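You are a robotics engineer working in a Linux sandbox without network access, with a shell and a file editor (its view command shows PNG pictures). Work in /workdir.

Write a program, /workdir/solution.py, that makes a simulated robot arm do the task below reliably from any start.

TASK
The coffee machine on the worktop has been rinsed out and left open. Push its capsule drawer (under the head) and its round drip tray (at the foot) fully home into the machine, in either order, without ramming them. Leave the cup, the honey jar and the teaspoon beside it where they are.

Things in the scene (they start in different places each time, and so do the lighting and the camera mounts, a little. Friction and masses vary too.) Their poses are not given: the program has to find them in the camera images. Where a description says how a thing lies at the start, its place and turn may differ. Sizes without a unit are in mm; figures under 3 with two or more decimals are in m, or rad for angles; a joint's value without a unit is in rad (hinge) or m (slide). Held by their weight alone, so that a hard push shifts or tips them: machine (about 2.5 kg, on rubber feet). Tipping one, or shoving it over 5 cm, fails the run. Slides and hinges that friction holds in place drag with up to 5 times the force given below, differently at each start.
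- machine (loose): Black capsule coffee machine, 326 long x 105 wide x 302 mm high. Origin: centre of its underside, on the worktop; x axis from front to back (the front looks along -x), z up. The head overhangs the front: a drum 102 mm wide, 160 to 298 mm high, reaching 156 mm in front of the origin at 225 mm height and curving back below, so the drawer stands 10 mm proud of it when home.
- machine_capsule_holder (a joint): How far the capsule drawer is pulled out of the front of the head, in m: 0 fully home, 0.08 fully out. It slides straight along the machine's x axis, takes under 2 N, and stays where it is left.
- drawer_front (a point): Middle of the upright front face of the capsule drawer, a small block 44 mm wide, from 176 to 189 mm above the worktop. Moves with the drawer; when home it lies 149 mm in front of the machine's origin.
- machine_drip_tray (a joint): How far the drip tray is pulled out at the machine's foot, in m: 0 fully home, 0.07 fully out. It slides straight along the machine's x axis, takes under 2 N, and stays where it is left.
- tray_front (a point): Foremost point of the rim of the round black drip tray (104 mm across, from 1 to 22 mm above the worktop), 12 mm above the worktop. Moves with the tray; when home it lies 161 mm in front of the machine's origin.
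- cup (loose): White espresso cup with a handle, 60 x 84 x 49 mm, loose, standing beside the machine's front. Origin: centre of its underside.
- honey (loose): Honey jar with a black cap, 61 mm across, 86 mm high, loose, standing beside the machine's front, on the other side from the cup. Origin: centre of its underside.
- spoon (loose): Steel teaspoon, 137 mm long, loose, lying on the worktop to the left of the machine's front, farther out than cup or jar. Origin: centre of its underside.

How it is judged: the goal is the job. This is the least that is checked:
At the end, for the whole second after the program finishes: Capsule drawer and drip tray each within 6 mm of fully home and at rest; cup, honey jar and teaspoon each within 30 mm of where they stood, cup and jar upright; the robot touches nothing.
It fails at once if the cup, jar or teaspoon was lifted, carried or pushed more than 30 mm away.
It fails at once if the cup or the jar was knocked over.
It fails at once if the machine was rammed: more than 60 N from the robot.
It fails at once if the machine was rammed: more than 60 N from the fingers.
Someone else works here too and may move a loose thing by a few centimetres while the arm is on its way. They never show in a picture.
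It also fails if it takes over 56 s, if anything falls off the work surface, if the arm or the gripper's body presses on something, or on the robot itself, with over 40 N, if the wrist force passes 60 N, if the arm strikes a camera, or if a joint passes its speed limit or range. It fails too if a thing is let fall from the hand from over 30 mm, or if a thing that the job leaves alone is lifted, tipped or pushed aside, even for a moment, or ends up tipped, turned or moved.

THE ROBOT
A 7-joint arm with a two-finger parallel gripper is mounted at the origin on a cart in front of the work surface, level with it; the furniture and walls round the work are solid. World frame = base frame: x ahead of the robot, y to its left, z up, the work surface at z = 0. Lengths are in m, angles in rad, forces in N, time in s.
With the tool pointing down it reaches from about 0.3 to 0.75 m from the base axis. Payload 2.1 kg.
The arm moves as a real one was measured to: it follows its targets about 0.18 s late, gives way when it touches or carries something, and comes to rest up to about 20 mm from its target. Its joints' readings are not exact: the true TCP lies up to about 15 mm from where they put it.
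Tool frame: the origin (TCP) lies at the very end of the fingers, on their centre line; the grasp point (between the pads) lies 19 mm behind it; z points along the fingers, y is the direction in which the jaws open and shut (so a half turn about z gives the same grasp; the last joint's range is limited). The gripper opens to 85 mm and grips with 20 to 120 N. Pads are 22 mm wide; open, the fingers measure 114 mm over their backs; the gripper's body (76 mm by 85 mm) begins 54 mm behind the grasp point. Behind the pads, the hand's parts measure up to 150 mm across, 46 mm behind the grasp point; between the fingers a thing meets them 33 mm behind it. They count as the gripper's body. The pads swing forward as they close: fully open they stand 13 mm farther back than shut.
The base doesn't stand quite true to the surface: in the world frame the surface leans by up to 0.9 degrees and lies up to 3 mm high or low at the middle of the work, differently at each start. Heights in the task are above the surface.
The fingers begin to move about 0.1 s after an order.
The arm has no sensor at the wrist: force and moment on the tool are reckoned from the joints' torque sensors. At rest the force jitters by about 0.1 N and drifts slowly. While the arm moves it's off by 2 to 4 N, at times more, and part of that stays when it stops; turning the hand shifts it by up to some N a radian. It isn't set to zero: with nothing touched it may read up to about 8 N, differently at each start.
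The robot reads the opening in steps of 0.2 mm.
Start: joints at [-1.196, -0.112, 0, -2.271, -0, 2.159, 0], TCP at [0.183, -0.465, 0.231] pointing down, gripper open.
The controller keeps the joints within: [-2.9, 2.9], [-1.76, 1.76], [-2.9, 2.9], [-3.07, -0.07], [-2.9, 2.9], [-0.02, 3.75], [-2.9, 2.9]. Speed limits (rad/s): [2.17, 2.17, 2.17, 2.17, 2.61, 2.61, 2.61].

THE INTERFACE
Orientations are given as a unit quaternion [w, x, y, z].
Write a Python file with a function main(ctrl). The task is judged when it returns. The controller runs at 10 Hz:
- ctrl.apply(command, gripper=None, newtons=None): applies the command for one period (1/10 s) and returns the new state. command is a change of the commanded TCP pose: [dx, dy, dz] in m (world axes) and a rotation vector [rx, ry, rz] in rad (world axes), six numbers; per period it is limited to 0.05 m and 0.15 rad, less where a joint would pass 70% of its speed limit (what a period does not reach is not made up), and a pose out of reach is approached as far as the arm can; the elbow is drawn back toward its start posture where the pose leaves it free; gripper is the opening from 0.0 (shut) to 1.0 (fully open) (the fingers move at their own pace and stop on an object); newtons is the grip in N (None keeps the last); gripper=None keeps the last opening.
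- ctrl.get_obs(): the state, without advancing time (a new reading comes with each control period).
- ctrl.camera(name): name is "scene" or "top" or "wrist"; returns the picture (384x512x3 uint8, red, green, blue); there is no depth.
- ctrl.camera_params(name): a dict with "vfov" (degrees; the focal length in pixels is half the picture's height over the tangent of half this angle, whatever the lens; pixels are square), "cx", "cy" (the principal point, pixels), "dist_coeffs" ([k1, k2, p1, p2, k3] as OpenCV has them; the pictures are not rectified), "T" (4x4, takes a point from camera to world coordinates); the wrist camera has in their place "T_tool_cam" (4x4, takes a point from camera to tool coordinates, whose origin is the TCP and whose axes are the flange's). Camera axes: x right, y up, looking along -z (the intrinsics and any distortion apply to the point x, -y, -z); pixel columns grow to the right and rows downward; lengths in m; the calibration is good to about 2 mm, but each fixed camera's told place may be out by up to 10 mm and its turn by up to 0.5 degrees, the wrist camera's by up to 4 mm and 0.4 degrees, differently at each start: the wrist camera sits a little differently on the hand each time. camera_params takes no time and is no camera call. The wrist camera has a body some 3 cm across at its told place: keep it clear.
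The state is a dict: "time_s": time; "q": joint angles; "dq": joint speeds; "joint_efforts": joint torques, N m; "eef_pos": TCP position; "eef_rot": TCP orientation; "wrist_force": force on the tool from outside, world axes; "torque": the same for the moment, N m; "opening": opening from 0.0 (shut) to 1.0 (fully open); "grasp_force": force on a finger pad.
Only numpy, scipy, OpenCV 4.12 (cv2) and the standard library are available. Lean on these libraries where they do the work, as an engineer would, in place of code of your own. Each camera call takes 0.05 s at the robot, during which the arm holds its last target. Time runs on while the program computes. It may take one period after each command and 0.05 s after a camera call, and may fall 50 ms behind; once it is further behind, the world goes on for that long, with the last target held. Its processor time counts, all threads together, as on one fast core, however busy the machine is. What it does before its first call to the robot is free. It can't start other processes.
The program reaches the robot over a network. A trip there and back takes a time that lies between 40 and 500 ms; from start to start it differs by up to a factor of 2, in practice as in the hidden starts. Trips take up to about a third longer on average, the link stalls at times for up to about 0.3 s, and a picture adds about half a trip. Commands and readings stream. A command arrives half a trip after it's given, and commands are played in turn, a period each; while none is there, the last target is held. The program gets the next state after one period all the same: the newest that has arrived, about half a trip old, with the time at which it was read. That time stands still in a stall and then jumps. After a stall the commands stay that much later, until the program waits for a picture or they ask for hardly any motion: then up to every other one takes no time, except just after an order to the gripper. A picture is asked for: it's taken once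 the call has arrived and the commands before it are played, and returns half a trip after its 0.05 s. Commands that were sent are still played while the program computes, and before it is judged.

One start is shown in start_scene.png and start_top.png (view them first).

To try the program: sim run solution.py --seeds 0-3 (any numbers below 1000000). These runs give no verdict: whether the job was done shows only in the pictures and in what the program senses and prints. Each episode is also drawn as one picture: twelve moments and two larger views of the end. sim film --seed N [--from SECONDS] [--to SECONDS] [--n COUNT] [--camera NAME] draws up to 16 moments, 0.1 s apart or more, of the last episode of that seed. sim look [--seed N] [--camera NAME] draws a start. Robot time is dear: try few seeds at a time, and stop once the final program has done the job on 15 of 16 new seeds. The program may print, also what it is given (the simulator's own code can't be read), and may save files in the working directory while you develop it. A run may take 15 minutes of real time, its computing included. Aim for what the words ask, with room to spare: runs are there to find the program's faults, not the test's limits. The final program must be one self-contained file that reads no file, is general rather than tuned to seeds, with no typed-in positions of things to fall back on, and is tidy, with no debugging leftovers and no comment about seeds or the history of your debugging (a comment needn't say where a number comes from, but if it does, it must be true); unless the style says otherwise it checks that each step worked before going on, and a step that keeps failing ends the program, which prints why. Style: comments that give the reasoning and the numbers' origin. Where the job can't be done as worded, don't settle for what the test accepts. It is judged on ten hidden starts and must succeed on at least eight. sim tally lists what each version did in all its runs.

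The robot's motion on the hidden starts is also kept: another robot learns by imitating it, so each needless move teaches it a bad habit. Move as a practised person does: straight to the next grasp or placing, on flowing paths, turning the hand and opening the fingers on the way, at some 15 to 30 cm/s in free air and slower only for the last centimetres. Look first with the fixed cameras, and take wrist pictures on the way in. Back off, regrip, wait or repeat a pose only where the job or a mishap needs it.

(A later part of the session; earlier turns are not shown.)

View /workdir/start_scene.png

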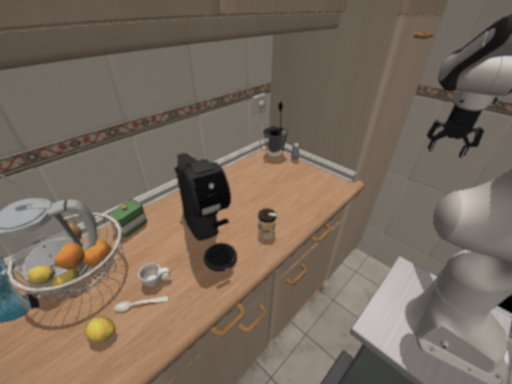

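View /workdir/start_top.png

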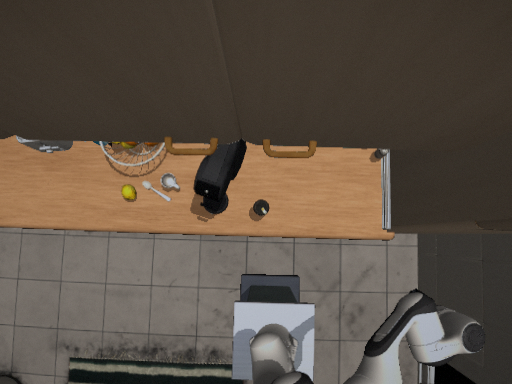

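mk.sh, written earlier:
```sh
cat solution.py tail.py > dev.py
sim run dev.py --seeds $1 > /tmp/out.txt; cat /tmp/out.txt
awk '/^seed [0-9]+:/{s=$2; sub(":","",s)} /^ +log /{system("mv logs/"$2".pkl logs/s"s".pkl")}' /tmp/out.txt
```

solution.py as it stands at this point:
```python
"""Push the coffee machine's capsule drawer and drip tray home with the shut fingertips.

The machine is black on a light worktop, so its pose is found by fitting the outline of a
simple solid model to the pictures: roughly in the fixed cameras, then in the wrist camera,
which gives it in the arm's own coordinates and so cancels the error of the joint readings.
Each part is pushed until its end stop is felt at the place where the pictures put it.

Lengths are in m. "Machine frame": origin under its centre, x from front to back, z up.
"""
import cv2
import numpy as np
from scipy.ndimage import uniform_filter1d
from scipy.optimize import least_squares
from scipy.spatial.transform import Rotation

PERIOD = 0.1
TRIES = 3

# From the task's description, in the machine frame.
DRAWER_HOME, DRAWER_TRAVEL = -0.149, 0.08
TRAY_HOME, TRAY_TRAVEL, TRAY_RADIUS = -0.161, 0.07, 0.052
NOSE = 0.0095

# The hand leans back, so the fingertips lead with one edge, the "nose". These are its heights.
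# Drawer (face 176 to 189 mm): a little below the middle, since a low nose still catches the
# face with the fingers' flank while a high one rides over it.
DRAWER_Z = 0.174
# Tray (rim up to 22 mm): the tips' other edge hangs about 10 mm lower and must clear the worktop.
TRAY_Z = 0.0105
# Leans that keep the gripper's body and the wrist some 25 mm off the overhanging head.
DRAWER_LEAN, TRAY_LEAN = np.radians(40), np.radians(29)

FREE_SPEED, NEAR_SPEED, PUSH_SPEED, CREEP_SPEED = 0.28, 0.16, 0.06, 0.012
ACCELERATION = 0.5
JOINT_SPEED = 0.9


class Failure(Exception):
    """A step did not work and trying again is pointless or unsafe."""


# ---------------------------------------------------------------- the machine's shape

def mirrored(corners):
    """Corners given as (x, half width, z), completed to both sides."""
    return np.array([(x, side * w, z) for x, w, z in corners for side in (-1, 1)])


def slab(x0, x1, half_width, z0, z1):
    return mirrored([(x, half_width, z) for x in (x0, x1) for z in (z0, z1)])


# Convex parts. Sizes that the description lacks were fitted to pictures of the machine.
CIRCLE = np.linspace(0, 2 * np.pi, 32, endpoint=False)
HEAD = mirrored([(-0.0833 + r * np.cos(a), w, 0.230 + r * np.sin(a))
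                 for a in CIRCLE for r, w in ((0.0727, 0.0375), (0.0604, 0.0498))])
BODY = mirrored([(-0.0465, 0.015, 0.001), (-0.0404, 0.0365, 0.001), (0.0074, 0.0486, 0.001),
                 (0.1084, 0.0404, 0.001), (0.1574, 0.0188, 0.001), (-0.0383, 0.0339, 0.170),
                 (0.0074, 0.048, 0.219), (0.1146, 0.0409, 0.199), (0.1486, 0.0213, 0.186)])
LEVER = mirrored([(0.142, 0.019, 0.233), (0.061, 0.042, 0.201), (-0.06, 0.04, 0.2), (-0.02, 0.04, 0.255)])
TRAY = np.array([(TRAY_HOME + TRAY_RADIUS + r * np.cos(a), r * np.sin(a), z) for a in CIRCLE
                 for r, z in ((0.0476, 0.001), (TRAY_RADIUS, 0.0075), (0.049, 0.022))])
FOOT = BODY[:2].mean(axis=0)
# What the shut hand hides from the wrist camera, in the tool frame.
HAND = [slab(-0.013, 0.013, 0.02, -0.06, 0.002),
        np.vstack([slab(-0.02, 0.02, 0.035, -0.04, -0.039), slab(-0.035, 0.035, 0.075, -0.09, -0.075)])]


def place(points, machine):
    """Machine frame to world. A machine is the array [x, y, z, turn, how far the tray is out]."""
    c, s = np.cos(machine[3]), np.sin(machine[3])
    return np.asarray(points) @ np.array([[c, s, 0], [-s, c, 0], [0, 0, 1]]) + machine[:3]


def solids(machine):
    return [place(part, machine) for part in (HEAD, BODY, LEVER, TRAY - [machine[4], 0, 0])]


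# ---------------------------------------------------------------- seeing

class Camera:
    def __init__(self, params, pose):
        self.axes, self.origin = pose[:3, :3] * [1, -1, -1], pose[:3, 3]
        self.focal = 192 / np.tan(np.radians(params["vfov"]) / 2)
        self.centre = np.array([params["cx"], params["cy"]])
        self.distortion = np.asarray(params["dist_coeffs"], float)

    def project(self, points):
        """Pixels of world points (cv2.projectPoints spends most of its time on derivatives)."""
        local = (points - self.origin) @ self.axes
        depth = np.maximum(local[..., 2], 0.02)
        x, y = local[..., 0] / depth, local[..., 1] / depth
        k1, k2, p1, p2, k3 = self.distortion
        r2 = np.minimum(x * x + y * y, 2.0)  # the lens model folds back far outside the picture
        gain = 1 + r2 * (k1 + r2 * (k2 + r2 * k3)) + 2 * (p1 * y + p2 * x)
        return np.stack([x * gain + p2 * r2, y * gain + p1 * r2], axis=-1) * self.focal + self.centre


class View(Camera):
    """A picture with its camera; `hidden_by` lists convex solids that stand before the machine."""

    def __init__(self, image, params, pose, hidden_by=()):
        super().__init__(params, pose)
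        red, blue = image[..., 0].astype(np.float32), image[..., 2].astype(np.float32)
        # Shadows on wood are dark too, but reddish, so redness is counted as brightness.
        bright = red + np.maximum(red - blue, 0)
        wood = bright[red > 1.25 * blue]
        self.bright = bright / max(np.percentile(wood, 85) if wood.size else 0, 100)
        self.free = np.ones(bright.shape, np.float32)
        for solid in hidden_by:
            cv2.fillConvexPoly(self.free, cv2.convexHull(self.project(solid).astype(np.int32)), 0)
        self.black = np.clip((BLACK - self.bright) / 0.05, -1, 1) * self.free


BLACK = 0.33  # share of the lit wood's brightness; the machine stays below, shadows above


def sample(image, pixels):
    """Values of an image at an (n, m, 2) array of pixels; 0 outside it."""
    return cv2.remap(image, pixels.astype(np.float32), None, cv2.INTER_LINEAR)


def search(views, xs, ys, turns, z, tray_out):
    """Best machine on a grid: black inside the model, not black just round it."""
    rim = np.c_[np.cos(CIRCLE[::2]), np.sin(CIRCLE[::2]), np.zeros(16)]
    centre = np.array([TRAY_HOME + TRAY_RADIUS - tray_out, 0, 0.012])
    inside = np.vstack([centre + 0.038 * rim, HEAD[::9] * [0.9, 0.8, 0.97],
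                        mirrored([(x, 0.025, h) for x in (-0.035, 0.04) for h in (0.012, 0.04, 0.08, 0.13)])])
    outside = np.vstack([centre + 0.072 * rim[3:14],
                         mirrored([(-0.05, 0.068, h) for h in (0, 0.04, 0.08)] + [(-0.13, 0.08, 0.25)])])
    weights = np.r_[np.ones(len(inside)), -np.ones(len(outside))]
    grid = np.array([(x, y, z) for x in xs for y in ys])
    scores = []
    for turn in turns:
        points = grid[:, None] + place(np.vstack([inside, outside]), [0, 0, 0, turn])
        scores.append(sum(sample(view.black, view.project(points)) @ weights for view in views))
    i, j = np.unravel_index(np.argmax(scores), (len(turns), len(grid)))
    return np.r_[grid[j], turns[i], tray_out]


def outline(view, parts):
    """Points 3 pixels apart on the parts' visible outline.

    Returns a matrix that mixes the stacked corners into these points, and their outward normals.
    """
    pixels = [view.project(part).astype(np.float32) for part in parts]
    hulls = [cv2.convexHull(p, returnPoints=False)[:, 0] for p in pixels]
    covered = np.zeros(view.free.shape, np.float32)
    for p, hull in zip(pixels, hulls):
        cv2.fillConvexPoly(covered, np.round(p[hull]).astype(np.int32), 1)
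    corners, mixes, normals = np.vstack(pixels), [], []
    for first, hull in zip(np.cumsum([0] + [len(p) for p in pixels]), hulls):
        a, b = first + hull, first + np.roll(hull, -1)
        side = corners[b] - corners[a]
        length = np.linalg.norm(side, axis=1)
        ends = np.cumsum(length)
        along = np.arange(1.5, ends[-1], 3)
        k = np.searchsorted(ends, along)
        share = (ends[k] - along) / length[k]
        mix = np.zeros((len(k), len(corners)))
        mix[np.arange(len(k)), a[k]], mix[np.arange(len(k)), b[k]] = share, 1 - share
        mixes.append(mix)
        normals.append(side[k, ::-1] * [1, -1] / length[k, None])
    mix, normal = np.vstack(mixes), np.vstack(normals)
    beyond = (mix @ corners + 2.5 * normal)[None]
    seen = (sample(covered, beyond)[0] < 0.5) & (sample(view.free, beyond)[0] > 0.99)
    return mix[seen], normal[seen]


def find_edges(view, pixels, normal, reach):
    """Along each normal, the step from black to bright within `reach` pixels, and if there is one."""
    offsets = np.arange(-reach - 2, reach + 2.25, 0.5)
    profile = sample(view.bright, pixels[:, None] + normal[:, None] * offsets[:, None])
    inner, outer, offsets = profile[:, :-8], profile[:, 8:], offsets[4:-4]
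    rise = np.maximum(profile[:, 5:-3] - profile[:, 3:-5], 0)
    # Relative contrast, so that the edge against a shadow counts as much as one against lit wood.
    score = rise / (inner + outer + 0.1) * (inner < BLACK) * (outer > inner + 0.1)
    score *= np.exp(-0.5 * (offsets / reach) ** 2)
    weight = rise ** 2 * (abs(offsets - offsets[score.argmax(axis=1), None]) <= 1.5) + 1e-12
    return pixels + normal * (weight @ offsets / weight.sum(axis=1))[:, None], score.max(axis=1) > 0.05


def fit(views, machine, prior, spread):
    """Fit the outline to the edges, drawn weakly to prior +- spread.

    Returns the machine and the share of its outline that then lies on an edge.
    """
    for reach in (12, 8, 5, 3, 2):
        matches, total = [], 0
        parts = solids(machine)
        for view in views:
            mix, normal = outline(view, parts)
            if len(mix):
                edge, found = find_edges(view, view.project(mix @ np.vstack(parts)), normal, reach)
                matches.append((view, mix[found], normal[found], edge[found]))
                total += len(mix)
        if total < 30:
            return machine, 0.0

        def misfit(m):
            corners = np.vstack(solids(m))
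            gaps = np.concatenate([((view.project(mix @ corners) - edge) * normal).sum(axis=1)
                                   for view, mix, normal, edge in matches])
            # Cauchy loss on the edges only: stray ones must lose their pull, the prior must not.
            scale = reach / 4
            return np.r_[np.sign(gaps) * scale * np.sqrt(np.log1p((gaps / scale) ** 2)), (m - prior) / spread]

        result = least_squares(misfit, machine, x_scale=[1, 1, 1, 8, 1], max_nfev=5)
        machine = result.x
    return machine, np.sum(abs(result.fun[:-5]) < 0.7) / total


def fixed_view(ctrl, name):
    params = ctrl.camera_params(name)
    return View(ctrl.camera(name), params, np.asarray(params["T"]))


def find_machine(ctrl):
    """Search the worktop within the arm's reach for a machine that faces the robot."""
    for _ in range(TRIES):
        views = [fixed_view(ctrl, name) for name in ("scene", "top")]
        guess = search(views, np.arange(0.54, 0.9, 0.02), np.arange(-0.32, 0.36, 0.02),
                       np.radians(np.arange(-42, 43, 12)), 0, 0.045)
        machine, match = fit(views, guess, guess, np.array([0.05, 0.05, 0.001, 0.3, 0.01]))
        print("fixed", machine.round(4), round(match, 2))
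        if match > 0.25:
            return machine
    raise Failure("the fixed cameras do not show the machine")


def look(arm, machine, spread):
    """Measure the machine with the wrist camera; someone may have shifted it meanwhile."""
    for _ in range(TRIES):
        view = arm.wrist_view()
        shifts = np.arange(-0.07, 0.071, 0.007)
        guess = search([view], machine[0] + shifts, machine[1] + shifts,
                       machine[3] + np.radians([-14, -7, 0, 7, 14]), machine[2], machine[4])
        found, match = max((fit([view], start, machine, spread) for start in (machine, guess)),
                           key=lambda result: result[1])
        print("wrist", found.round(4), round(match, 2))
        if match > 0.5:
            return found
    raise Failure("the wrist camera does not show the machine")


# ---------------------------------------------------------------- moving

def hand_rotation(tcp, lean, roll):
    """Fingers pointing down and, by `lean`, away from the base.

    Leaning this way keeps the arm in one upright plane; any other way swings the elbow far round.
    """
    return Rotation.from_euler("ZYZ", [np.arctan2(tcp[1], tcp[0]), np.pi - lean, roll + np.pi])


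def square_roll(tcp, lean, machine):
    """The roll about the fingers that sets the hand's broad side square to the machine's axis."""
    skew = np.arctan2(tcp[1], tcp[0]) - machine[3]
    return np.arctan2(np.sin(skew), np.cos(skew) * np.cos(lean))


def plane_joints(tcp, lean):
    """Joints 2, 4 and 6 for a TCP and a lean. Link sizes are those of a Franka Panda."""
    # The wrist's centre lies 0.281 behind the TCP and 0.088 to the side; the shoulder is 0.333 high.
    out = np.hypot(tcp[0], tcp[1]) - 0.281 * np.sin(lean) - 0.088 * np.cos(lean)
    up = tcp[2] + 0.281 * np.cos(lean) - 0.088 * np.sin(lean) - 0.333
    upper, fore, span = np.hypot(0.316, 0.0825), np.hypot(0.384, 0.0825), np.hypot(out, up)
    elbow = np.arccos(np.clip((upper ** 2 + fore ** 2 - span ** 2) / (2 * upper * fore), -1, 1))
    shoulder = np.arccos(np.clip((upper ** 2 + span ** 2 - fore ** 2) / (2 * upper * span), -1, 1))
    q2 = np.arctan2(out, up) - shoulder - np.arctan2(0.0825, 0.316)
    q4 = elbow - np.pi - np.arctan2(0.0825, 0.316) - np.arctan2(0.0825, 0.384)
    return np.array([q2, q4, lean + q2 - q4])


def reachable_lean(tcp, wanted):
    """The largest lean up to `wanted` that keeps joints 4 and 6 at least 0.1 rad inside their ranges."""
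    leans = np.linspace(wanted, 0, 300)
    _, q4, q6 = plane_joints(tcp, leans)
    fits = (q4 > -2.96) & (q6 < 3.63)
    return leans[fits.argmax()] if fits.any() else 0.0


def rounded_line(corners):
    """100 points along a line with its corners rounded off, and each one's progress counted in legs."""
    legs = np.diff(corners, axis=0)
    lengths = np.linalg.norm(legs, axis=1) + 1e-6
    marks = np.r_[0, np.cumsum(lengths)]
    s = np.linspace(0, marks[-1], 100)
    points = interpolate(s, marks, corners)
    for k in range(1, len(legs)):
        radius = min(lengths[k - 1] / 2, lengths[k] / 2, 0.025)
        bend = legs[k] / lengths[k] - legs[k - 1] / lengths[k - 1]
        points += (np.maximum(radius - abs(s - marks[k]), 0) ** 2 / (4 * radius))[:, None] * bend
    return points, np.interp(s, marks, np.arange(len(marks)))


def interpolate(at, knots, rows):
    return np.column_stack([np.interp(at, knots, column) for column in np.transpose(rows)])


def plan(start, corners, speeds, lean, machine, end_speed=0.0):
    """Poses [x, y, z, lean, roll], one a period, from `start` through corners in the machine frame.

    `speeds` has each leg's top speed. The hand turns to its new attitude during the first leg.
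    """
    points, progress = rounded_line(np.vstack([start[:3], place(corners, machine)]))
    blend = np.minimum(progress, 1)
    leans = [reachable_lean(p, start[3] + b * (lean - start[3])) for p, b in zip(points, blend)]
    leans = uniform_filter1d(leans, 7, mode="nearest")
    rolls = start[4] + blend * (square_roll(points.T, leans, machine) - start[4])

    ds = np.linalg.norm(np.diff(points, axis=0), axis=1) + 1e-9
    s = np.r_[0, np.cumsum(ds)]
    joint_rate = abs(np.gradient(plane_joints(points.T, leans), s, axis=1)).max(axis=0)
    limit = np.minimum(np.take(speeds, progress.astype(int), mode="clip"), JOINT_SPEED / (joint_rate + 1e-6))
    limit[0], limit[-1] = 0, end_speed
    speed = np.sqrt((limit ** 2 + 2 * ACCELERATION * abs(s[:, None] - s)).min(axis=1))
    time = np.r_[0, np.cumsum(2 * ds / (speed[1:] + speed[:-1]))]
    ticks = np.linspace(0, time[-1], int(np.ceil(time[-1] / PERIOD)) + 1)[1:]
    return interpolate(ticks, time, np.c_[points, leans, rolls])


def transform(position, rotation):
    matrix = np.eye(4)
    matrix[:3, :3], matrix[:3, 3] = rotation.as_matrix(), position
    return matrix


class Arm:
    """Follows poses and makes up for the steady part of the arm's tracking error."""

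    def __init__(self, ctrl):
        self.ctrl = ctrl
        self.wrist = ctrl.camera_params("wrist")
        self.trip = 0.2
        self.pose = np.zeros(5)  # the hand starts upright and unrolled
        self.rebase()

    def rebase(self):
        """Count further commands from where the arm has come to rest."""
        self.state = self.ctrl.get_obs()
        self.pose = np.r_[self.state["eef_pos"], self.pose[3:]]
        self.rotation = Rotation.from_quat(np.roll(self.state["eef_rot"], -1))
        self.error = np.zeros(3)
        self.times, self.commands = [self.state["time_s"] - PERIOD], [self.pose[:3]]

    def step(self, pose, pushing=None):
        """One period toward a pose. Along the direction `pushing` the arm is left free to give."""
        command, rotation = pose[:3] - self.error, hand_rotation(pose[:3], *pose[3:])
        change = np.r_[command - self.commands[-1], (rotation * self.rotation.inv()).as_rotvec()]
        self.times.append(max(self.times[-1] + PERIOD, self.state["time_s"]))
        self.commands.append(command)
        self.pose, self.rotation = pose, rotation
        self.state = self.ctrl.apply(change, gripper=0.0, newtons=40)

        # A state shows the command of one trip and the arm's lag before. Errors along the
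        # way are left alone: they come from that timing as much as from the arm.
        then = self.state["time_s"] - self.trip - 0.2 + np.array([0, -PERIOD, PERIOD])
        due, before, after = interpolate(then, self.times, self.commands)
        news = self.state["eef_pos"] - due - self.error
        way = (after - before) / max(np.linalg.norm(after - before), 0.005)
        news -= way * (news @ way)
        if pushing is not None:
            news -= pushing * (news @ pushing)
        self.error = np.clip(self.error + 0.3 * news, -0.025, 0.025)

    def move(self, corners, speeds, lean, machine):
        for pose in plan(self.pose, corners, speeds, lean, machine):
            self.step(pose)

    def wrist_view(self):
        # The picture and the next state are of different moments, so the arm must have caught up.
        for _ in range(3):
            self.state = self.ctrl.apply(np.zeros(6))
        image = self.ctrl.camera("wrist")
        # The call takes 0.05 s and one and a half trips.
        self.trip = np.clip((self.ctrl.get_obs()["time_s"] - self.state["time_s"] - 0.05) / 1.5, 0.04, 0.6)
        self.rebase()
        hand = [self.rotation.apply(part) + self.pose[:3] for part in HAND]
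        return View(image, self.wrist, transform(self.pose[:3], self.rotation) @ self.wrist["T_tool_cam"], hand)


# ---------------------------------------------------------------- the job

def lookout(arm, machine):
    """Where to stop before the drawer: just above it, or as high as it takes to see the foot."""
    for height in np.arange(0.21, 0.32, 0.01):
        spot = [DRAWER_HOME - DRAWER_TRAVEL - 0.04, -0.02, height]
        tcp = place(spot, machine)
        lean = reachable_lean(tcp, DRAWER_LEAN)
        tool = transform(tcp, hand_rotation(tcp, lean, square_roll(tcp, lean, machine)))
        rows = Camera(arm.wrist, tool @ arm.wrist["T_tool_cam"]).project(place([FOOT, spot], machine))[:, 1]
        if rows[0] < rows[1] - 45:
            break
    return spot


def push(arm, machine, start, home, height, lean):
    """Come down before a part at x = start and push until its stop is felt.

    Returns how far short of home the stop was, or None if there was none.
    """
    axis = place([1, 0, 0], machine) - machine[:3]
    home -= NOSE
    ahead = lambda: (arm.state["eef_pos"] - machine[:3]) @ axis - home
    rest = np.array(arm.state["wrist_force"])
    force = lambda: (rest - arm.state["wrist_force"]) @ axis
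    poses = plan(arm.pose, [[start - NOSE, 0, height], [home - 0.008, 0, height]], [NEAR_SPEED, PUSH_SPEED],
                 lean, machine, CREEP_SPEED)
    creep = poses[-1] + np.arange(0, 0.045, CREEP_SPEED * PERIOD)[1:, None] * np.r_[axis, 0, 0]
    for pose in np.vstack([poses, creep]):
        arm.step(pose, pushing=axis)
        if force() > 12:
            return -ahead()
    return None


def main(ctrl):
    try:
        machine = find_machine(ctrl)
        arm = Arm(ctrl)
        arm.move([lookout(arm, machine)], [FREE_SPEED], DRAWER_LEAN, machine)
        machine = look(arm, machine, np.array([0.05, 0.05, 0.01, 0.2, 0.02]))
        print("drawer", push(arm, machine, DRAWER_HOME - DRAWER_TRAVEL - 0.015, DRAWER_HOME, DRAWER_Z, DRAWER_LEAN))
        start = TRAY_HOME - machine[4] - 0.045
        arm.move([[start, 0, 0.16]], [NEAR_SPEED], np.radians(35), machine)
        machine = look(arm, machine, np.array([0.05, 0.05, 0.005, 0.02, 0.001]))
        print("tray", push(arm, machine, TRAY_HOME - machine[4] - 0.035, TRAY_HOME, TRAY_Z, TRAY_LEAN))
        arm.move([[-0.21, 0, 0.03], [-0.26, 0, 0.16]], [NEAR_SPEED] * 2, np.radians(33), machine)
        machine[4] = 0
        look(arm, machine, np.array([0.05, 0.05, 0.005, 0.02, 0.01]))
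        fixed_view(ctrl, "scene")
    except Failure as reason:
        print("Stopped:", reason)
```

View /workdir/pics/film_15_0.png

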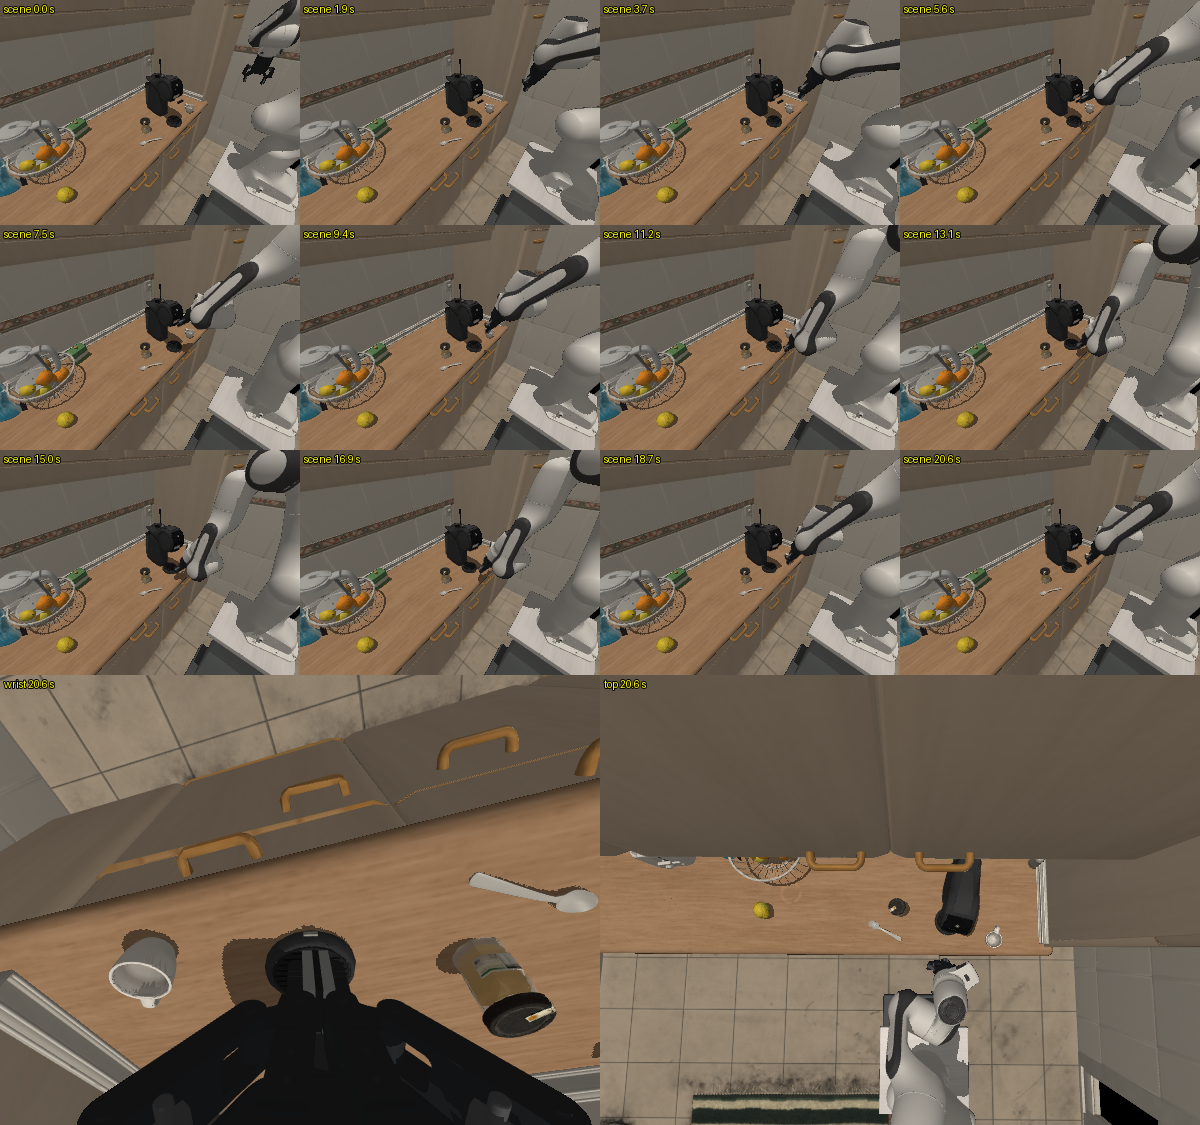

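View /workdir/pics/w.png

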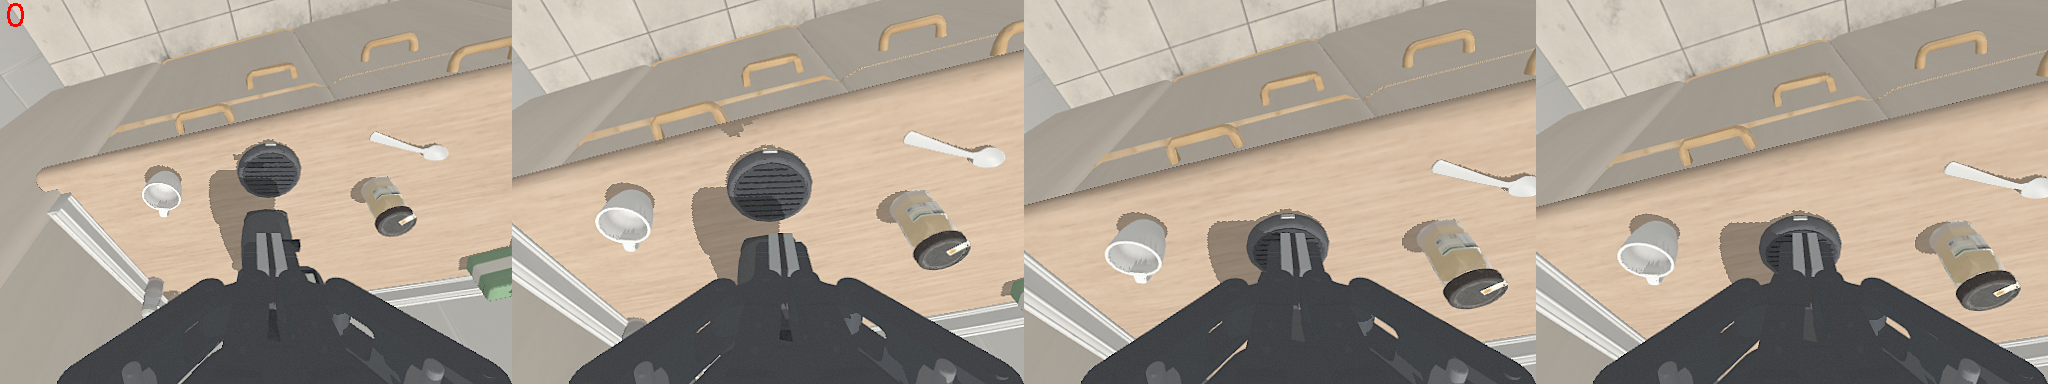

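```bash
cd /workdir; cat > fr.py <<'E'
import pickle,sys,numpy as np,emu,kin
from scipy.spatial.transform import Rotation as R
np.set_printoptions(precision=4,suppress=True,linewidth=200)
def load(n):
    if n[0]=='e': return [(p,R.from_quat(q),o) for p,q,o in pickle.load(open(f'data/{n}.pkl','rb'))['log']]
    ev=pickle.load(open(f'logs/{n}.pkl','rb'));T=kin.frames(kin.q0)[-1];c=T[:3,3];r=R.from_matrix(T[:3,:3]);L=[]
    for e in ev:
        if e[0]=='cmd': c=c+e[1][:3];r=R.from_rotvec(e[1][3:])*r;L.append((c,r,e[2]))
    return L
for n in sys.argv[1:]:
    L=load(n);t=np.array([o['time_s'] for _,_,o in L]);P=np.array([l[0] for l in L]);A=[];B=[]
    for k in range(3,len(L)):
        if t[k]>15: break
        o=L[k][2];T,J=emu.jac(o['q']);e=np.r_[L[k-1][0]-o['eef_pos'],.3*(L[k-1][1]*R.from_quat(o['eef_rot'],scalar_first=True).inv()).as_rotvec()];J=J*np.array([1,1,1,.3,.3,.3])[:,None]
        dq=(L[min(k+1,len(L)-1)][2]['q']-L[k-1][2]['q'])/.2
        if abs(dq).max()<.02: continue
        A.append(np.c_[J*np.tanh(dq/.015),J*dq,J[:,[1,3,5]]]);B.append(e)
    A=np.vstack(A);B=np.concatenate(B);x=np.linalg.lstsq(A,B,rcond=None)[0];print(n,x[:7],x[7:14],x[14:],(A@x-B).reshape(-1,6).std(0))
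E
python3 fr.py e00 e05 s0
```

```text
e00 [-0.0021  0.0115 -0.0004  0.0046  0.011   0.0057  0.029 ] [0.1424 0.1811 0.1388 0.187  0.1252 0.1754 0.131 ] [ 0.0032  0.0068 -0.002 ] [0.0037 0.0031 0.0037 0.003  0.0023 0.0016]
e05 [0.0024 0.0122 0.0031 0.0037 0.0092 0.0067 0.021 ] [0.17   0.2142 0.1664 0.2248 0.1624 0.2041 0.1652] [0.0023 0.0051 0.0002] [0.0034 0.0041 0.0027 0.0032 0.0025 0.0011]
s0 [0.0089 0.0185 0.0103 0.0112 0.0063 0.0073 0.0205] [0.1447 0.2005 0.1363 0.2223 0.1845 0.2073 0.1698] [0.0075 0.0131 0.0036] [0.0048 0.0039 0.0046 0.0032 0.003  0.0021]
```

```bash
cd /workdir; cat > fr2.py <<'E'
import sys;names=sys.argv[1:];sys.argv=sys.argv[:1]
from fr import *
from solution import plane_joints
from scipy.signal import lfilter
from scipy.optimize import least_squares
def pj(p,r):
    z=r.apply([0,0,1]);u=p[:2]/np.hypot(*p[:2]);return plane_joints(p,np.arctan2(z[:2]@u,-z[2]))
for n in names:
    L=load(n);C=np.array([pj(p,r) for p,r,o in L]);M=np.array([pj(o['eef_pos'],R.from_quat(o['eef_rot'],scalar_first=True)) for p,r,o in L])
    for k in range(5,len(L),2):
        print('%.1f'%L[k][2]['time_s'],M[k].round(2),'v',((M[k]-M[k-2])*5).round(2),'e',((C[k-1]-M[k]-.19*(M[min(k+1,len(L)-1)]-M[k-1])*5)*1e3).round(0))
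E
python3 fr2.py s0
```

```text
1.0 [-0.15 -2.33  2.2 ] v [-0.18 -0.25  0.18] e [-88. -70.  21.]
1.2 [-0.26 -2.44  2.26] v [-0.55 -0.57  0.3 ] e [-85. -65.  17.]
1.4 [-0.43 -2.59  2.32] v [-0.85 -0.76  0.29] e [-62. -46.  17.]
1.6 [-0.62 -2.75  2.36] v [-0.95 -0.76  0.23] e [-54. -35.  16.]
1.8 [-0.8  -2.88  2.39] v [-0.92 -0.66  0.13] e [-11.   8. -17.]
2.0 [-0.93 -2.95  2.38] v [-0.64 -0.37 -0.06] e [  1.  13. -15.]
2.2 [-0.98 -2.97  2.35] v [-0.26 -0.06 -0.15] e [-17.  -2.  -7.]
2.4 [-1.   -2.97  2.35] v [-0.07 -0.01  0.02] e [-20.   3. -13.]
2.6 [-1.   -2.97  2.36] v [-0.02 -0.01  0.05] e [-14.   9.  -7.]
2.8 [-1.   -2.97  2.36] v [-0.   -0.    0.02] e [-12.   9.  -5.]
3.2 [-1.   -2.97  2.37] v [0.   0.01 0.  ] e [-12.   9.  -4.]
3.4 [-1.   -2.97  2.37] v [ 0. -0.  0.] e [32. 19. 11.]
3.6 [-0.98 -2.97  2.37] v [ 0.08 -0.    0.05] e [81. 19. 49.]
3.8 [-0.9  -2.97  2.45] v [ 0.44 -0.01  0.37] e [49. 18. 23.]
4.0 [-0.76 -2.97  2.57] v [ 0.66 -0.01  0.58] e [10. 17.  2.]
4.2 [-0.65 -2.97  2.68] v [ 0.55 -0.01  0.57] e [-5. 16. -7.]
4.4 [-0.59 -2.98  2.77] v [ 0.3  -0.01  0.43] e [16. 16.  7.]
4.6 [-0.55 -2.98  2.85] v [ 0.2  -0.01  0.4 ] e [24. 17. 10.]
4.8 [-0.51 -2.98  2.93] v [ 0.2  -0.01  0.43] e [28. 19.  8.]
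5.0 [-0.47 -2.98  3.02] v [ 0.22 -0.02  0.46] e [30. 23.  7.]
5.2 [-0.43 -2.99  3.12] v [ 0.23 -0.02  0.5 ] e [35. 28.  4.]
5.4 [-0.38 -2.99  3.23] v [ 0.24 -0.03  0.53] e [41. 35.  5.]
5.6 [-0.32 -2.99  3.33] v [0.27 0.   0.5 ] e [ 17.  33. -25.]
5.8 [-0.29 -2.98  3.35] v [0.14 0.05 0.12] e [23. 25.  8.]
6.0 [-0.29 -2.97  3.35] v [0.04 0.04 0.  ] e [27. 28.  8.]
6.2 [-0.28 -2.97  3.35] v [0.03 0.03 0.  ] e [28. 30.  6.]
6.4 [-0.27 -2.96  3.35] v [0.03 0.03 0.  ] e [26. 31.  4.]
6.6 [-0.27 -2.95  3.35] v [0.03 0.03 0.  ] e [24. 31.  1.]
6.8 [-0.26 -2.95  3.35] v [0.03 0.03 0.  ] e [23. 33. -1.]
7.0 [-0.25 -2.94  3.35] v [0.03 0.03 0.  ] e [22. 33. -4.]
7.2 [-0.25 -2.94  3.35] v [0.03 0.03 0.  ] e [20. 34. -6.]
7.4 [-0.24 -2.93  3.35] v [0.03 0.03 0.  ] e [19. 35. -9.]
7.6 [-0.23 -2.92  3.35] v [ 0.03  0.03 -0.  ] e [19. 36. -9.]
7.8 [-0.23 -2.92  3.35] v [ 0.01  0.02 -0.01] e [27. 45. -9.]
8.0 [-0.23 -2.92  3.35] v [ 0.    0.01 -0.01] e [31. 51. -9.]
8.2 [-0.23 -2.92  3.35] v [ 0.    0.01 -0.01] e [ 18.  37. -10.]
8.4 [-0.23 -2.92  3.35] v [-0.01  0.   -0.02] e [-34. -17. -15.]
8.6 [-0.24 -2.92  3.31] v [-0.05 -0.02 -0.16] e [-75. -22. -51.]
8.8 [-0.3  -2.92  3.16] v [-0.3   0.01 -0.76] e [-52. -25.  -8.]
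9.0 [-0.38 -2.91  2.99] v [-0.41  0.01 -0.88] e [-33. -24.  10.]
9.2 [-0.46 -2.92  2.85] v [-0.36 -0.03 -0.68] e [-10. -12.  19.]
9.4 [-0.48 -2.93  2.82] v [-0.14 -0.06 -0.16] e [-19.   0. -18.]
9.9 [-0.48 -2.94  2.82] v [-0.01 -0.02 -0.  ] e [-18.   4. -34.]
10.1 [-0.48 -2.94  2.81] v [ 0.02 -0.   -0.03] e [ 24. -14.  50.]
10.3 [-0.46 -2.96  2.86] v [ 0.1  -0.13  0.24] e [63. 22. 30.]
10.5 [-0.37 -2.98  2.95] v [ 0.46 -0.1   0.48] e [37. 20. 18.]
10.7 [-0.25 -2.98  3.07] v [ 0.62 -0.01  0.56] e [28. 14. 17.]
10.9 [-0.11 -2.99  3.21] v [ 0.68 -0.    0.69] e [23. 14. 14.]
11.1 [ 0.03 -2.99  3.37] v [ 0.68 -0.    0.84] e [ 6. 12.  2.]
11.3 [ 0.14 -2.99  3.54] v [0.56 0.   0.83] e [ -9.  28. -38.]
11.5 [ 0.19 -2.97  3.6 ] v [0.28 0.07 0.31] e [11. 23.  2.]
11.7 [ 0.21 -2.94  3.6 ] v [0.1  0.16 0.01] e [25. 17. 18.]
11.9 [ 0.23 -2.91  3.6 ] v [ 0.08  0.14 -0.  ] e [31. 22. 22.]
12.1 [ 0.25 -2.89  3.61] v [0.08 0.11 0.02] e [38. 33. 16.]
12.3 [ 0.26 -2.87  3.61] v [0.05 0.08 0.01] e [35. 30. 14.]
12.5 [ 0.26 -2.86  3.61] v [0.03 0.05 0.  ] e [38. 33. 12.]
12.7 [ 0.27 -2.86  3.61] v [0.03 0.04 0.  ] e [39. 33.  9.]
12.9 [ 0.28 -2.85  3.61] v [0.03 0.04 0.  ] e [39. 33.  6.]
13.1 [ 0.28 -2.84  3.61] v [0.03 0.04 0.01] e [39. 34.  4.]
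13.3 [ 0.29 -2.83  3.61] v [0.03 0.04 0.  ] e [39. 34. -0.]
13.5 [ 0.29 -2.83  3.61] v [0.02 0.04 0.01] e [41. 36. -3.]
13.7 [ 0.3  -2.82  3.62] v [0.03 0.04 0.  ] e [40. 36. -6.]
13.9 [ 0.3  -2.81  3.62] v [0.03 0.04 0.  ] e [39. 37. -9.]
14.1 [ 0.31 -2.8   3.62] v [0.03 0.04 0.  ] e [ 38.  37. -13.]
14.3 [ 0.32 -2.8   3.62] v [0.03 0.04 0.  ] e [ 38.  40. -17.]
14.5 [ 0.32 -2.79  3.62] v [0.01 0.01 0.  ] e [ 42.  49. -20.]
14.7 [ 0.32 -2.79  3.62] v [ 0.    0.   -0.01] e [ 45.  55. -20.]
14.9 [ 0.32 -2.79  3.61] v [ 0.    0.01 -0.02] e [ 48.  60. -18.]
15.1 [ 0.32 -2.79  3.61] v [ 0.    0.01 -0.02] e [ 50.  65. -17.]
15.3 [ 0.32 -2.79  3.6 ] v [ 0.    0.01 -0.03] e [ 51.  69. -15.]
15.5 [ 0.32 -2.79  3.59] v [ 0.    0.01 -0.04] e [ 52.  72. -12.]
15.7 [ 0.32 -2.78  3.59] v [ 0.01  0.04 -0.04] e [ 50.  67. -12.]
15.9 [ 0.32 -2.77  3.58] v [ 0.    0.04 -0.02] e [49. 57. -8.]
16.1 [ 0.32 -2.77  3.58] v [0.   0.01 0.  ] e [35. 31. 24.]
16.3 [ 0.32 -2.78  3.6 ] v [ 0.   -0.03  0.08] e [-31. -35.  -1.]
16.5 [ 0.31 -2.81  3.61] v [-0.04 -0.15  0.07] e [-83. -50.  -7.]
16.7 [ 0.25 -2.87  3.61] v [-0.3  -0.31 -0.03] e [-86.  -8. -95.]
16.9 [ 0.15 -2.89  3.47] v [-0.54 -0.11 -0.68] e [-60. -25. -32.]
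17.1 [ 0.04 -2.9   3.35] v [-0.51 -0.06 -0.61] e [-117.  -22. -136.]
17.3 [-0.02 -2.91  3.28] v [-0.3  -0.03 -0.38] e [-195.  -32. -206.]
17.5 [-0.12 -2.91  3.14] v [-0.5  -0.01 -0.66] e [-184.  -37. -174.]
17.7 [-0.26 -2.93  3.  ] v [-0.71 -0.1  -0.71] e [-115.  -10. -140.]
17.9 [-0.37 -2.95  2.92] v [-0.55 -0.13 -0.41] e [ -81.   10. -140.]
18.3 [-0.4  -2.97  2.91] v [-0.16 -0.1  -0.06] e [-108.   16. -166.]
18.5 [-0.4  -2.97  2.91] v [-0.  0. -0.] e [-115.    7. -167.]
18.9 [-0.4  -2.97  2.91] v [ 0. -0. -0.] e [-115.    7. -167.]
```

```bash
cd /workdir; python3 - <<'E'
s=open('solution.py').read()
i=s.index('class Arm:')
s=s[:i]+'''class Arm:
    """Follows poses and makes up for the steady part of the arm's tracking error."""

    def __init__(self, ctrl):
        self.ctrl = ctrl
        self.wrist = ctrl.camera_params("wrist")
        self.state = ctrl.get_obs()
        self.pose = np.r_[self.state["eef_pos"], 0, 0]  # the hand starts upright and unrolled
        self.rotation = self.measured_rotation()
        self.times, self.commands = [self.state["time_s"] - PERIOD], [self.pose[:3]]
        self.trip = 0.1
        self.error = np.zeros(3)     # the part of the tracking error that is being made up for
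        self.residual = np.zeros(3)  # the part that is not

    def measured_rotation(self):
        return Rotation.from_quat(np.roll(self.state["eef_rot"], -1))

    def send(self, command, rotation):
        change = np.r_[command - self.commands[-1], (rotation * self.rotation.inv()).as_rotvec()]
        self.times.append(max(self.times[-1] + PERIOD, self.state["time_s"]))
        self.commands.append(command)
        self.rotation = rotation
        self.state = self.ctrl.apply(change, gripper=0.0, newtons=40)

    def step(self, pose, pushing=None):
        """One period toward a pose. Along the direction `pushing` the arm is left free to give."""
        self.pose = pose
        self.send(pose[:3] - self.error, hand_rotation(pose[:3], *pose[3:]))
        # A state shows the command of one trip and the arm's lag before.
        then = self.state["time_s"] - self.trip - ARM_LAG + np.array([0, -PERIOD, PERIOD])
        due, before, after = interpolate(then, self.times, self.commands)
        self.residual = self.state["eef_pos"] - due - self.error
        # Errors along a quick move are left alone: a late command looks just the same.
        way = (after - before) / max(np.linalg.norm(after - before), 0.008)
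        news = self.residual - way * (self.residual @ way)
        if pushing is not None:
            news -= pushing * (news @ pushing)
        self.error = np.clip(self.error + 0.3 * news, -0.035, 0.035)

    def move(self, corners, speeds, lean, machine, end_speed=0.0):
        for pose in plan(self.pose, corners, speeds, lean, machine, end_speed):
            self.step(pose)

    def hand_solids(self):
        return [self.measured_rotation().apply(part) + self.state["eef_pos"] for part in HAND]

    def wrist_view(self):
        # The picture and the next state are of different moments, so the arm must have caught up.
        for _ in range(3):
            self.send(self.commands[-1], self.rotation)
        asked = self.state["time_s"]
        image = self.ctrl.camera("wrist")
        self.state = self.ctrl.get_obs()
        # The call takes 0.05 s and one and a half trips. Averaging tempers a stall in it.
        self.trip = (self.trip + np.clip((self.state["time_s"] - asked - 0.05) / 1.5, 0.04, 0.5)) / 2
        tool = transform(self.state["eef_pos"], self.measured_rotation())
        return View(image, self.wrist, tool @ self.wrist["T_tool_cam"], self.hand_solids())


# ---------------------------------------------------------------- the job

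def first_lookout(arm, machine):
    """Where to stop before the drawer: just above it, or as high as it takes to see the foot."""
    for height in np.arange(0.21, 0.28, 0.01):
        spot = [DRAWER.home - DRAWER_TRAVEL - 0.04, -0.02, height]
        tcp = place(spot, machine)
        lean = reachable_lean(tcp, DRAWER.lean)
        tool = transform(tcp, hand_rotation(tcp, lean, square_roll(tcp, lean, machine)))
        rows = Camera(arm.wrist, tool @ arm.wrist["T_tool_cam"]).project(place([FOOT, spot], machine))[:, 1]
        if rows[0] < rows[1] - 40:
            break
    return spot


def push(arm, machine, part, out, force_limit):
    """Come down before a part that is at most `out` from home, and push until it stops.

    Returns how far from home it stopped. The push is gentle: 11 N can already slide the machine.
    """
    axis = place([1, 0, 0], machine) - machine[:3]
    home = part.home - NOSE
    rest = np.array(arm.state["wrist_force"])
    x, speed = home - out - 0.01, LEAD_IN_SPEED
    arm.move([[x - 0.02, 0, part.height], [x, 0, part.height]], [NEAR_SPEED, 1.5 * speed], part.lean, machine, speed)

    def along(point):
        return (point - machine[:3]) @ axis

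    trace = []  # time, distance left, force
    deadline = arm.state["time_s"] + 8
    while arm.state["time_s"] < deadline:
        now, left = arm.state["time_s"], home - along(arm.state["eef_pos"])
        if trace and now == trace[-1][0]:
            arm.send(arm.commands[-1], arm.rotation)  # the link has stalled: don't push blind
            continue
        force = (rest - arm.state["wrist_force"]) @ axis
        trace.append((now, left, force))
        if left < -HOME_WINDOW or has_stopped(np.array(trace), force_limit):
            break
        # Slow down by where the commands under way will take the arm, which trails them by 1 to 2 cm.
        trailing = np.clip(-arm.residual @ axis - arm.error @ axis, -0.01, 0.02)
        wanted = np.clip(3 * (home - along(arm.commands[-1]) + trailing - 0.003), CREEP_SPEED, PUSH_SPEED)
        if left > out and abs(arm.state["eef_pos"][2] - machine[2] - part.height) > 0.004:
            # Not yet at the part's height: don't reach it before that is put right.
            wanted = min(wanted, max(2.5 * (left - out - 0.008), CREEP_SPEED))
        speed = min(wanted, speed + ACCELERATION * PERIOD / 2)
        x += speed * PERIOD
        tcp = place([x, 0, part.height], machine)
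        lean = reachable_lean(tcp, part.lean)
        arm.step(np.r_[tcp, lean, square_roll(tcp, lean, machine)], pushing=axis)
    # The next move starts with the command back where the arm is, which takes the force off at once.
    arm.pose[:3] -= axis * ((arm.commands[-1] - arm.state["eef_pos"]) @ axis)
    print("  drag %.1f force %.1f z %.1f" % (np.median(np.array(trace)[-10:, 2]), force, 1e3 * (arm.state["eef_pos"][2] - machine[2] - part.height)))
    return left


def has_stopped(trace, force_limit):
    """Whether the last rows of (time, distance left, force) show the part held up."""
    if len(trace) < 5:
        return False
    time, left, force = trace.T
    if force[-2:].min() > force_limit:
        return True
    # The slide's drag differs from start to start, so the stop shows as a rise above it.
    moving = force[1:][-np.diff(left) > 0.5 * CREEP_SPEED * np.diff(time)]
    rise = force[-1] - (np.median(moving[-7:]) if len(moving) else 0)
    stalled = left[-3] - left[-1] < 0.3 * CREEP_SPEED * (time[-1] - time[-3])
    return left[-1] < HOME_WINDOW and (rise > 7 or (stalled and rise > 2.5))


def push_home(arm, machine, part):
    """Look, push, and check that the stop lay at home. Returns the machine as last seen."""
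    for attempt in range(TRIES):
        if part is DRAWER:
            spot, lean, spread = first_lookout(arm, machine), part.lean, [0.05, 0.05, 0.01, 0.2, 0.02]
        else:
            spot, lean = [part.home - machine[4] - 0.05, 0, 0.16], np.radians(35)
            spread = [0.05, 0.05, 0.005, 0.05, 0.02 if attempt else 0.001]
        if np.linalg.norm(arm.pose[:2] - place(spot, machine)[:2]) > 0.2:
            arm.move([spot], [FREE_SPEED], lean, machine)
        elif part is DRAWER or attempt:
            # Back out from under the head, and past the drawer, before rising.
            low = [spot[0], 0, arm.pose[2] - machine[2] + 0.01]
            arm.move([low, spot], [NEAR_SPEED] * 2, lean, machine)
        else:
            arm.move([spot], [NEAR_SPEED], lean, machine)
        machine = look(arm, machine, np.array(spread))
        # The drawer is black on black in the wrist picture, so it is taken to be fully out.
        out = DRAWER_TRAVEL - 0.015 if part is DRAWER else machine[4] + 0.005
        left = push(arm, machine, part, out, force_limit=10 + 4 * attempt)
        print(f"{part.name}: stopped {1000 * left:+.1f} mm from where the picture put its home")
        if abs(left) < HOME_WINDOW:
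            return machine
    raise Failure(f"the {part.name} does not go home")


def withdraw(arm, machine):
    height = arm.pose[2] - machine[2]
    arm.move([[TRAY.home - 0.06, 0, height + 0.025]], [NEAR_SPEED], TRAY.lean, machine)


def main(ctrl):
    try:
        machine = find_machine(ctrl)
        arm = Arm(ctrl)
        for part in (DRAWER, TRAY):
            machine = push_home(arm, machine, part)
        withdraw(arm, machine)
        fixed_view(ctrl, "scene")
    except Failure as reason:
        print("Stopped:", reason)
'''
a=s.index('# From the task');b=s.index('class Failure')
s=s[:a]+'''# From the task's description.
DRAWER_TRAVEL, TRAY_RADIUS = 0.08, 0.052
ARM_LAG = 0.2  # 0.18 s, and a little for the period over which a command is played

# The hand leans back, so the 22 mm wide fingertips lead with their upper edge, this far before the TCP.
NOSE = 0.0095
# A part has the x of its front when home, and the TCP's height and the hand's lean for pushing it.
# The leans keep the gripper's body and the wrist clear of the overhanging head.
Part = namedtuple("Part", "name home height lean")
# The leading edge, 7 mm above the TCP, meets the drawer's face (176 to 189 mm) just below its middle:
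# too low, the fingers' flank still catches it; too high, they would ride over it.
DRAWER = Part("capsule drawer", -0.149, 0.174, np.radians(40))
# The tips' edges lie 5 mm above and below the TCP: one below the rim (22 mm), one off the worktop.
TRAY = Part("drip tray", -0.161, 0.0095, np.radians(29))
# A stop felt this near to where the picture puts home is the end stop.
HOME_WINDOW = 0.008

FREE_SPEED, NEAR_SPEED, LEAD_IN_SPEED, PUSH_SPEED, CREEP_SPEED = 0.28, 0.17, 0.045, 0.07, 0.01
ACCELERATION = 0.5
JOINT_SPEED = 0.9  # rad/s; well below the 1.5 at which the controller cuts a command short


'''+s[b:]
s=s.replace('import cv2\n','from collections import namedtuple\n\nimport cv2\n',1)
s=s.replace('TRAY = np.array([(TRAY_HOME','DISH = np.array([(TRAY.home').replace('TRAY - [machine[4]','DISH - [machine[4]').replace('TRAY_HOME','TRAY.home')
s=s.replace('FOOT = BODY','HEAD, BODY, LEVER = (p - [0.005, 0, 0] for p in (HEAD, BODY, LEVER))\nFOOT = BODY')
open('solution.py','w').write(s)
E
sh mk.sh 0-3
```

```text
seed 0: ran (21.77 s, 0.32 s of it while the program computed)
  peaks (forces smoothed over 0.04 s; joint_speed as a share of its limit): {'wrist_N': 15.15, 'joint_speed': 0.71}
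  printed:
    fixed [ 6.253e-01 -1.158e-01  3.000e-04 -2.413e-01  4.180e-02] 0.65
    wrist [ 0.641  -0.1202  0.0111 -0.2192  0.0421] 0.94
      drag 2.6 force 10.3 z -3.3
    capsule drawer: stopped +0.3 mm from where the picture put its home
    wrist [ 0.6426 -0.1163  0.0105 -0.2158  0.0421] 0.92
      drag 0.5 force 1.3 z 16.1
    drip tray: stopped -8.1 mm from where the picture put its home
    wrist [ 0.6368 -0.1117  0.0072 -0.2222  0.0431] 0.86
      drag 4.1 force 9.9 z -3.0
    drip tray: stopped -7.6 mm from where the picture put its home
    log 8401
seed 1: ran (13.17 s, 0.22 s of it while the program computed)
  peaks (forces smoothed over 0.04 s; joint_speed as a share of its limit): {'wrist_N': 12.8, 'joint_speed': 0.71}
  printed:
    fixed [ 7.484e-01  1.040e-01  2.000e-04 -1.355e-01  4.290e-02] 0.59
    wrist [ 0.7593  0.0951  0.0104 -0.1074  0.0376] 0.95
      drag 1.4 force 9.1 z -1.1
    capsule drawer: stopped +3.3 mm from where the picture put its home
    wrist [ 0.7572  0.095   0.0097 -0.1083  0.0376] 0.95
      drag 0.8 force 3.4 z 0.6
    drip tray: stopped +1.3 mm from where the picture put its home
    log 9863
seed 2: ran (12.85 s, 0.22 s of it while the program computed)
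  peaks (forces smoothed over 0.04 s; joint_speed as a share of its limit): {'wrist_N': 13.1, 'joint_speed': 0.57}
  printed:
    fixed [ 7.163e-01 -1.400e-03 -7.000e-04  1.376e-01  3.840e-02] 0.4
    wrist [ 0.7287 -0.0016  0.0084  0.132   0.047 ] 0.97
      drag 2.8 force 11.7 z 0.2
    capsule drawer: stopped +4.5 mm from where the picture put its home
    wrist [7.284e-01 4.000e-04 8.300e-03 1.299e-01 4.720e-02] 0.96
      drag 2.2 force 5.6 z -0.8
    drip tray: stopped +2.9 mm from where the picture put its home
    log 0816
seed 3: ran (13.85 s, 0.2 s of it while the program computed)
  peaks (forces smoothed over 0.04 s; joint_speed as a share of its limit): {'wrist_N': 14.88, 'joint_speed': 0.7}
  printed:
    fixed [ 0.7121  0.0202 -0.0011 -0.1857  0.0478] 0.43
    wrist [ 0.7169  0.0227  0.0092 -0.219   0.0484] 0.96
      drag 2.3 force 12.7 z -0.7
    capsule drawer: stopped +4.7 mm from where the picture put its home
    wrist [ 0.7169  0.0243  0.0091 -0.227   0.0484] 0.95
      drag 0.9 force 7.0 z 2.2
    drip tray: stopped +0.4 mm from where the picture put its home
    log 2113
seed 0 drawn, picture: /workdir/pics/film_19_0.png
seed 1 drawn, picture: /workdir/pics/film_19_1.png
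seed 2 drawn, picture: /workdir/pics/film_19_2.png
seed 3 drawn, picture: /workdir/pics/film_19_3.png
4 run
```

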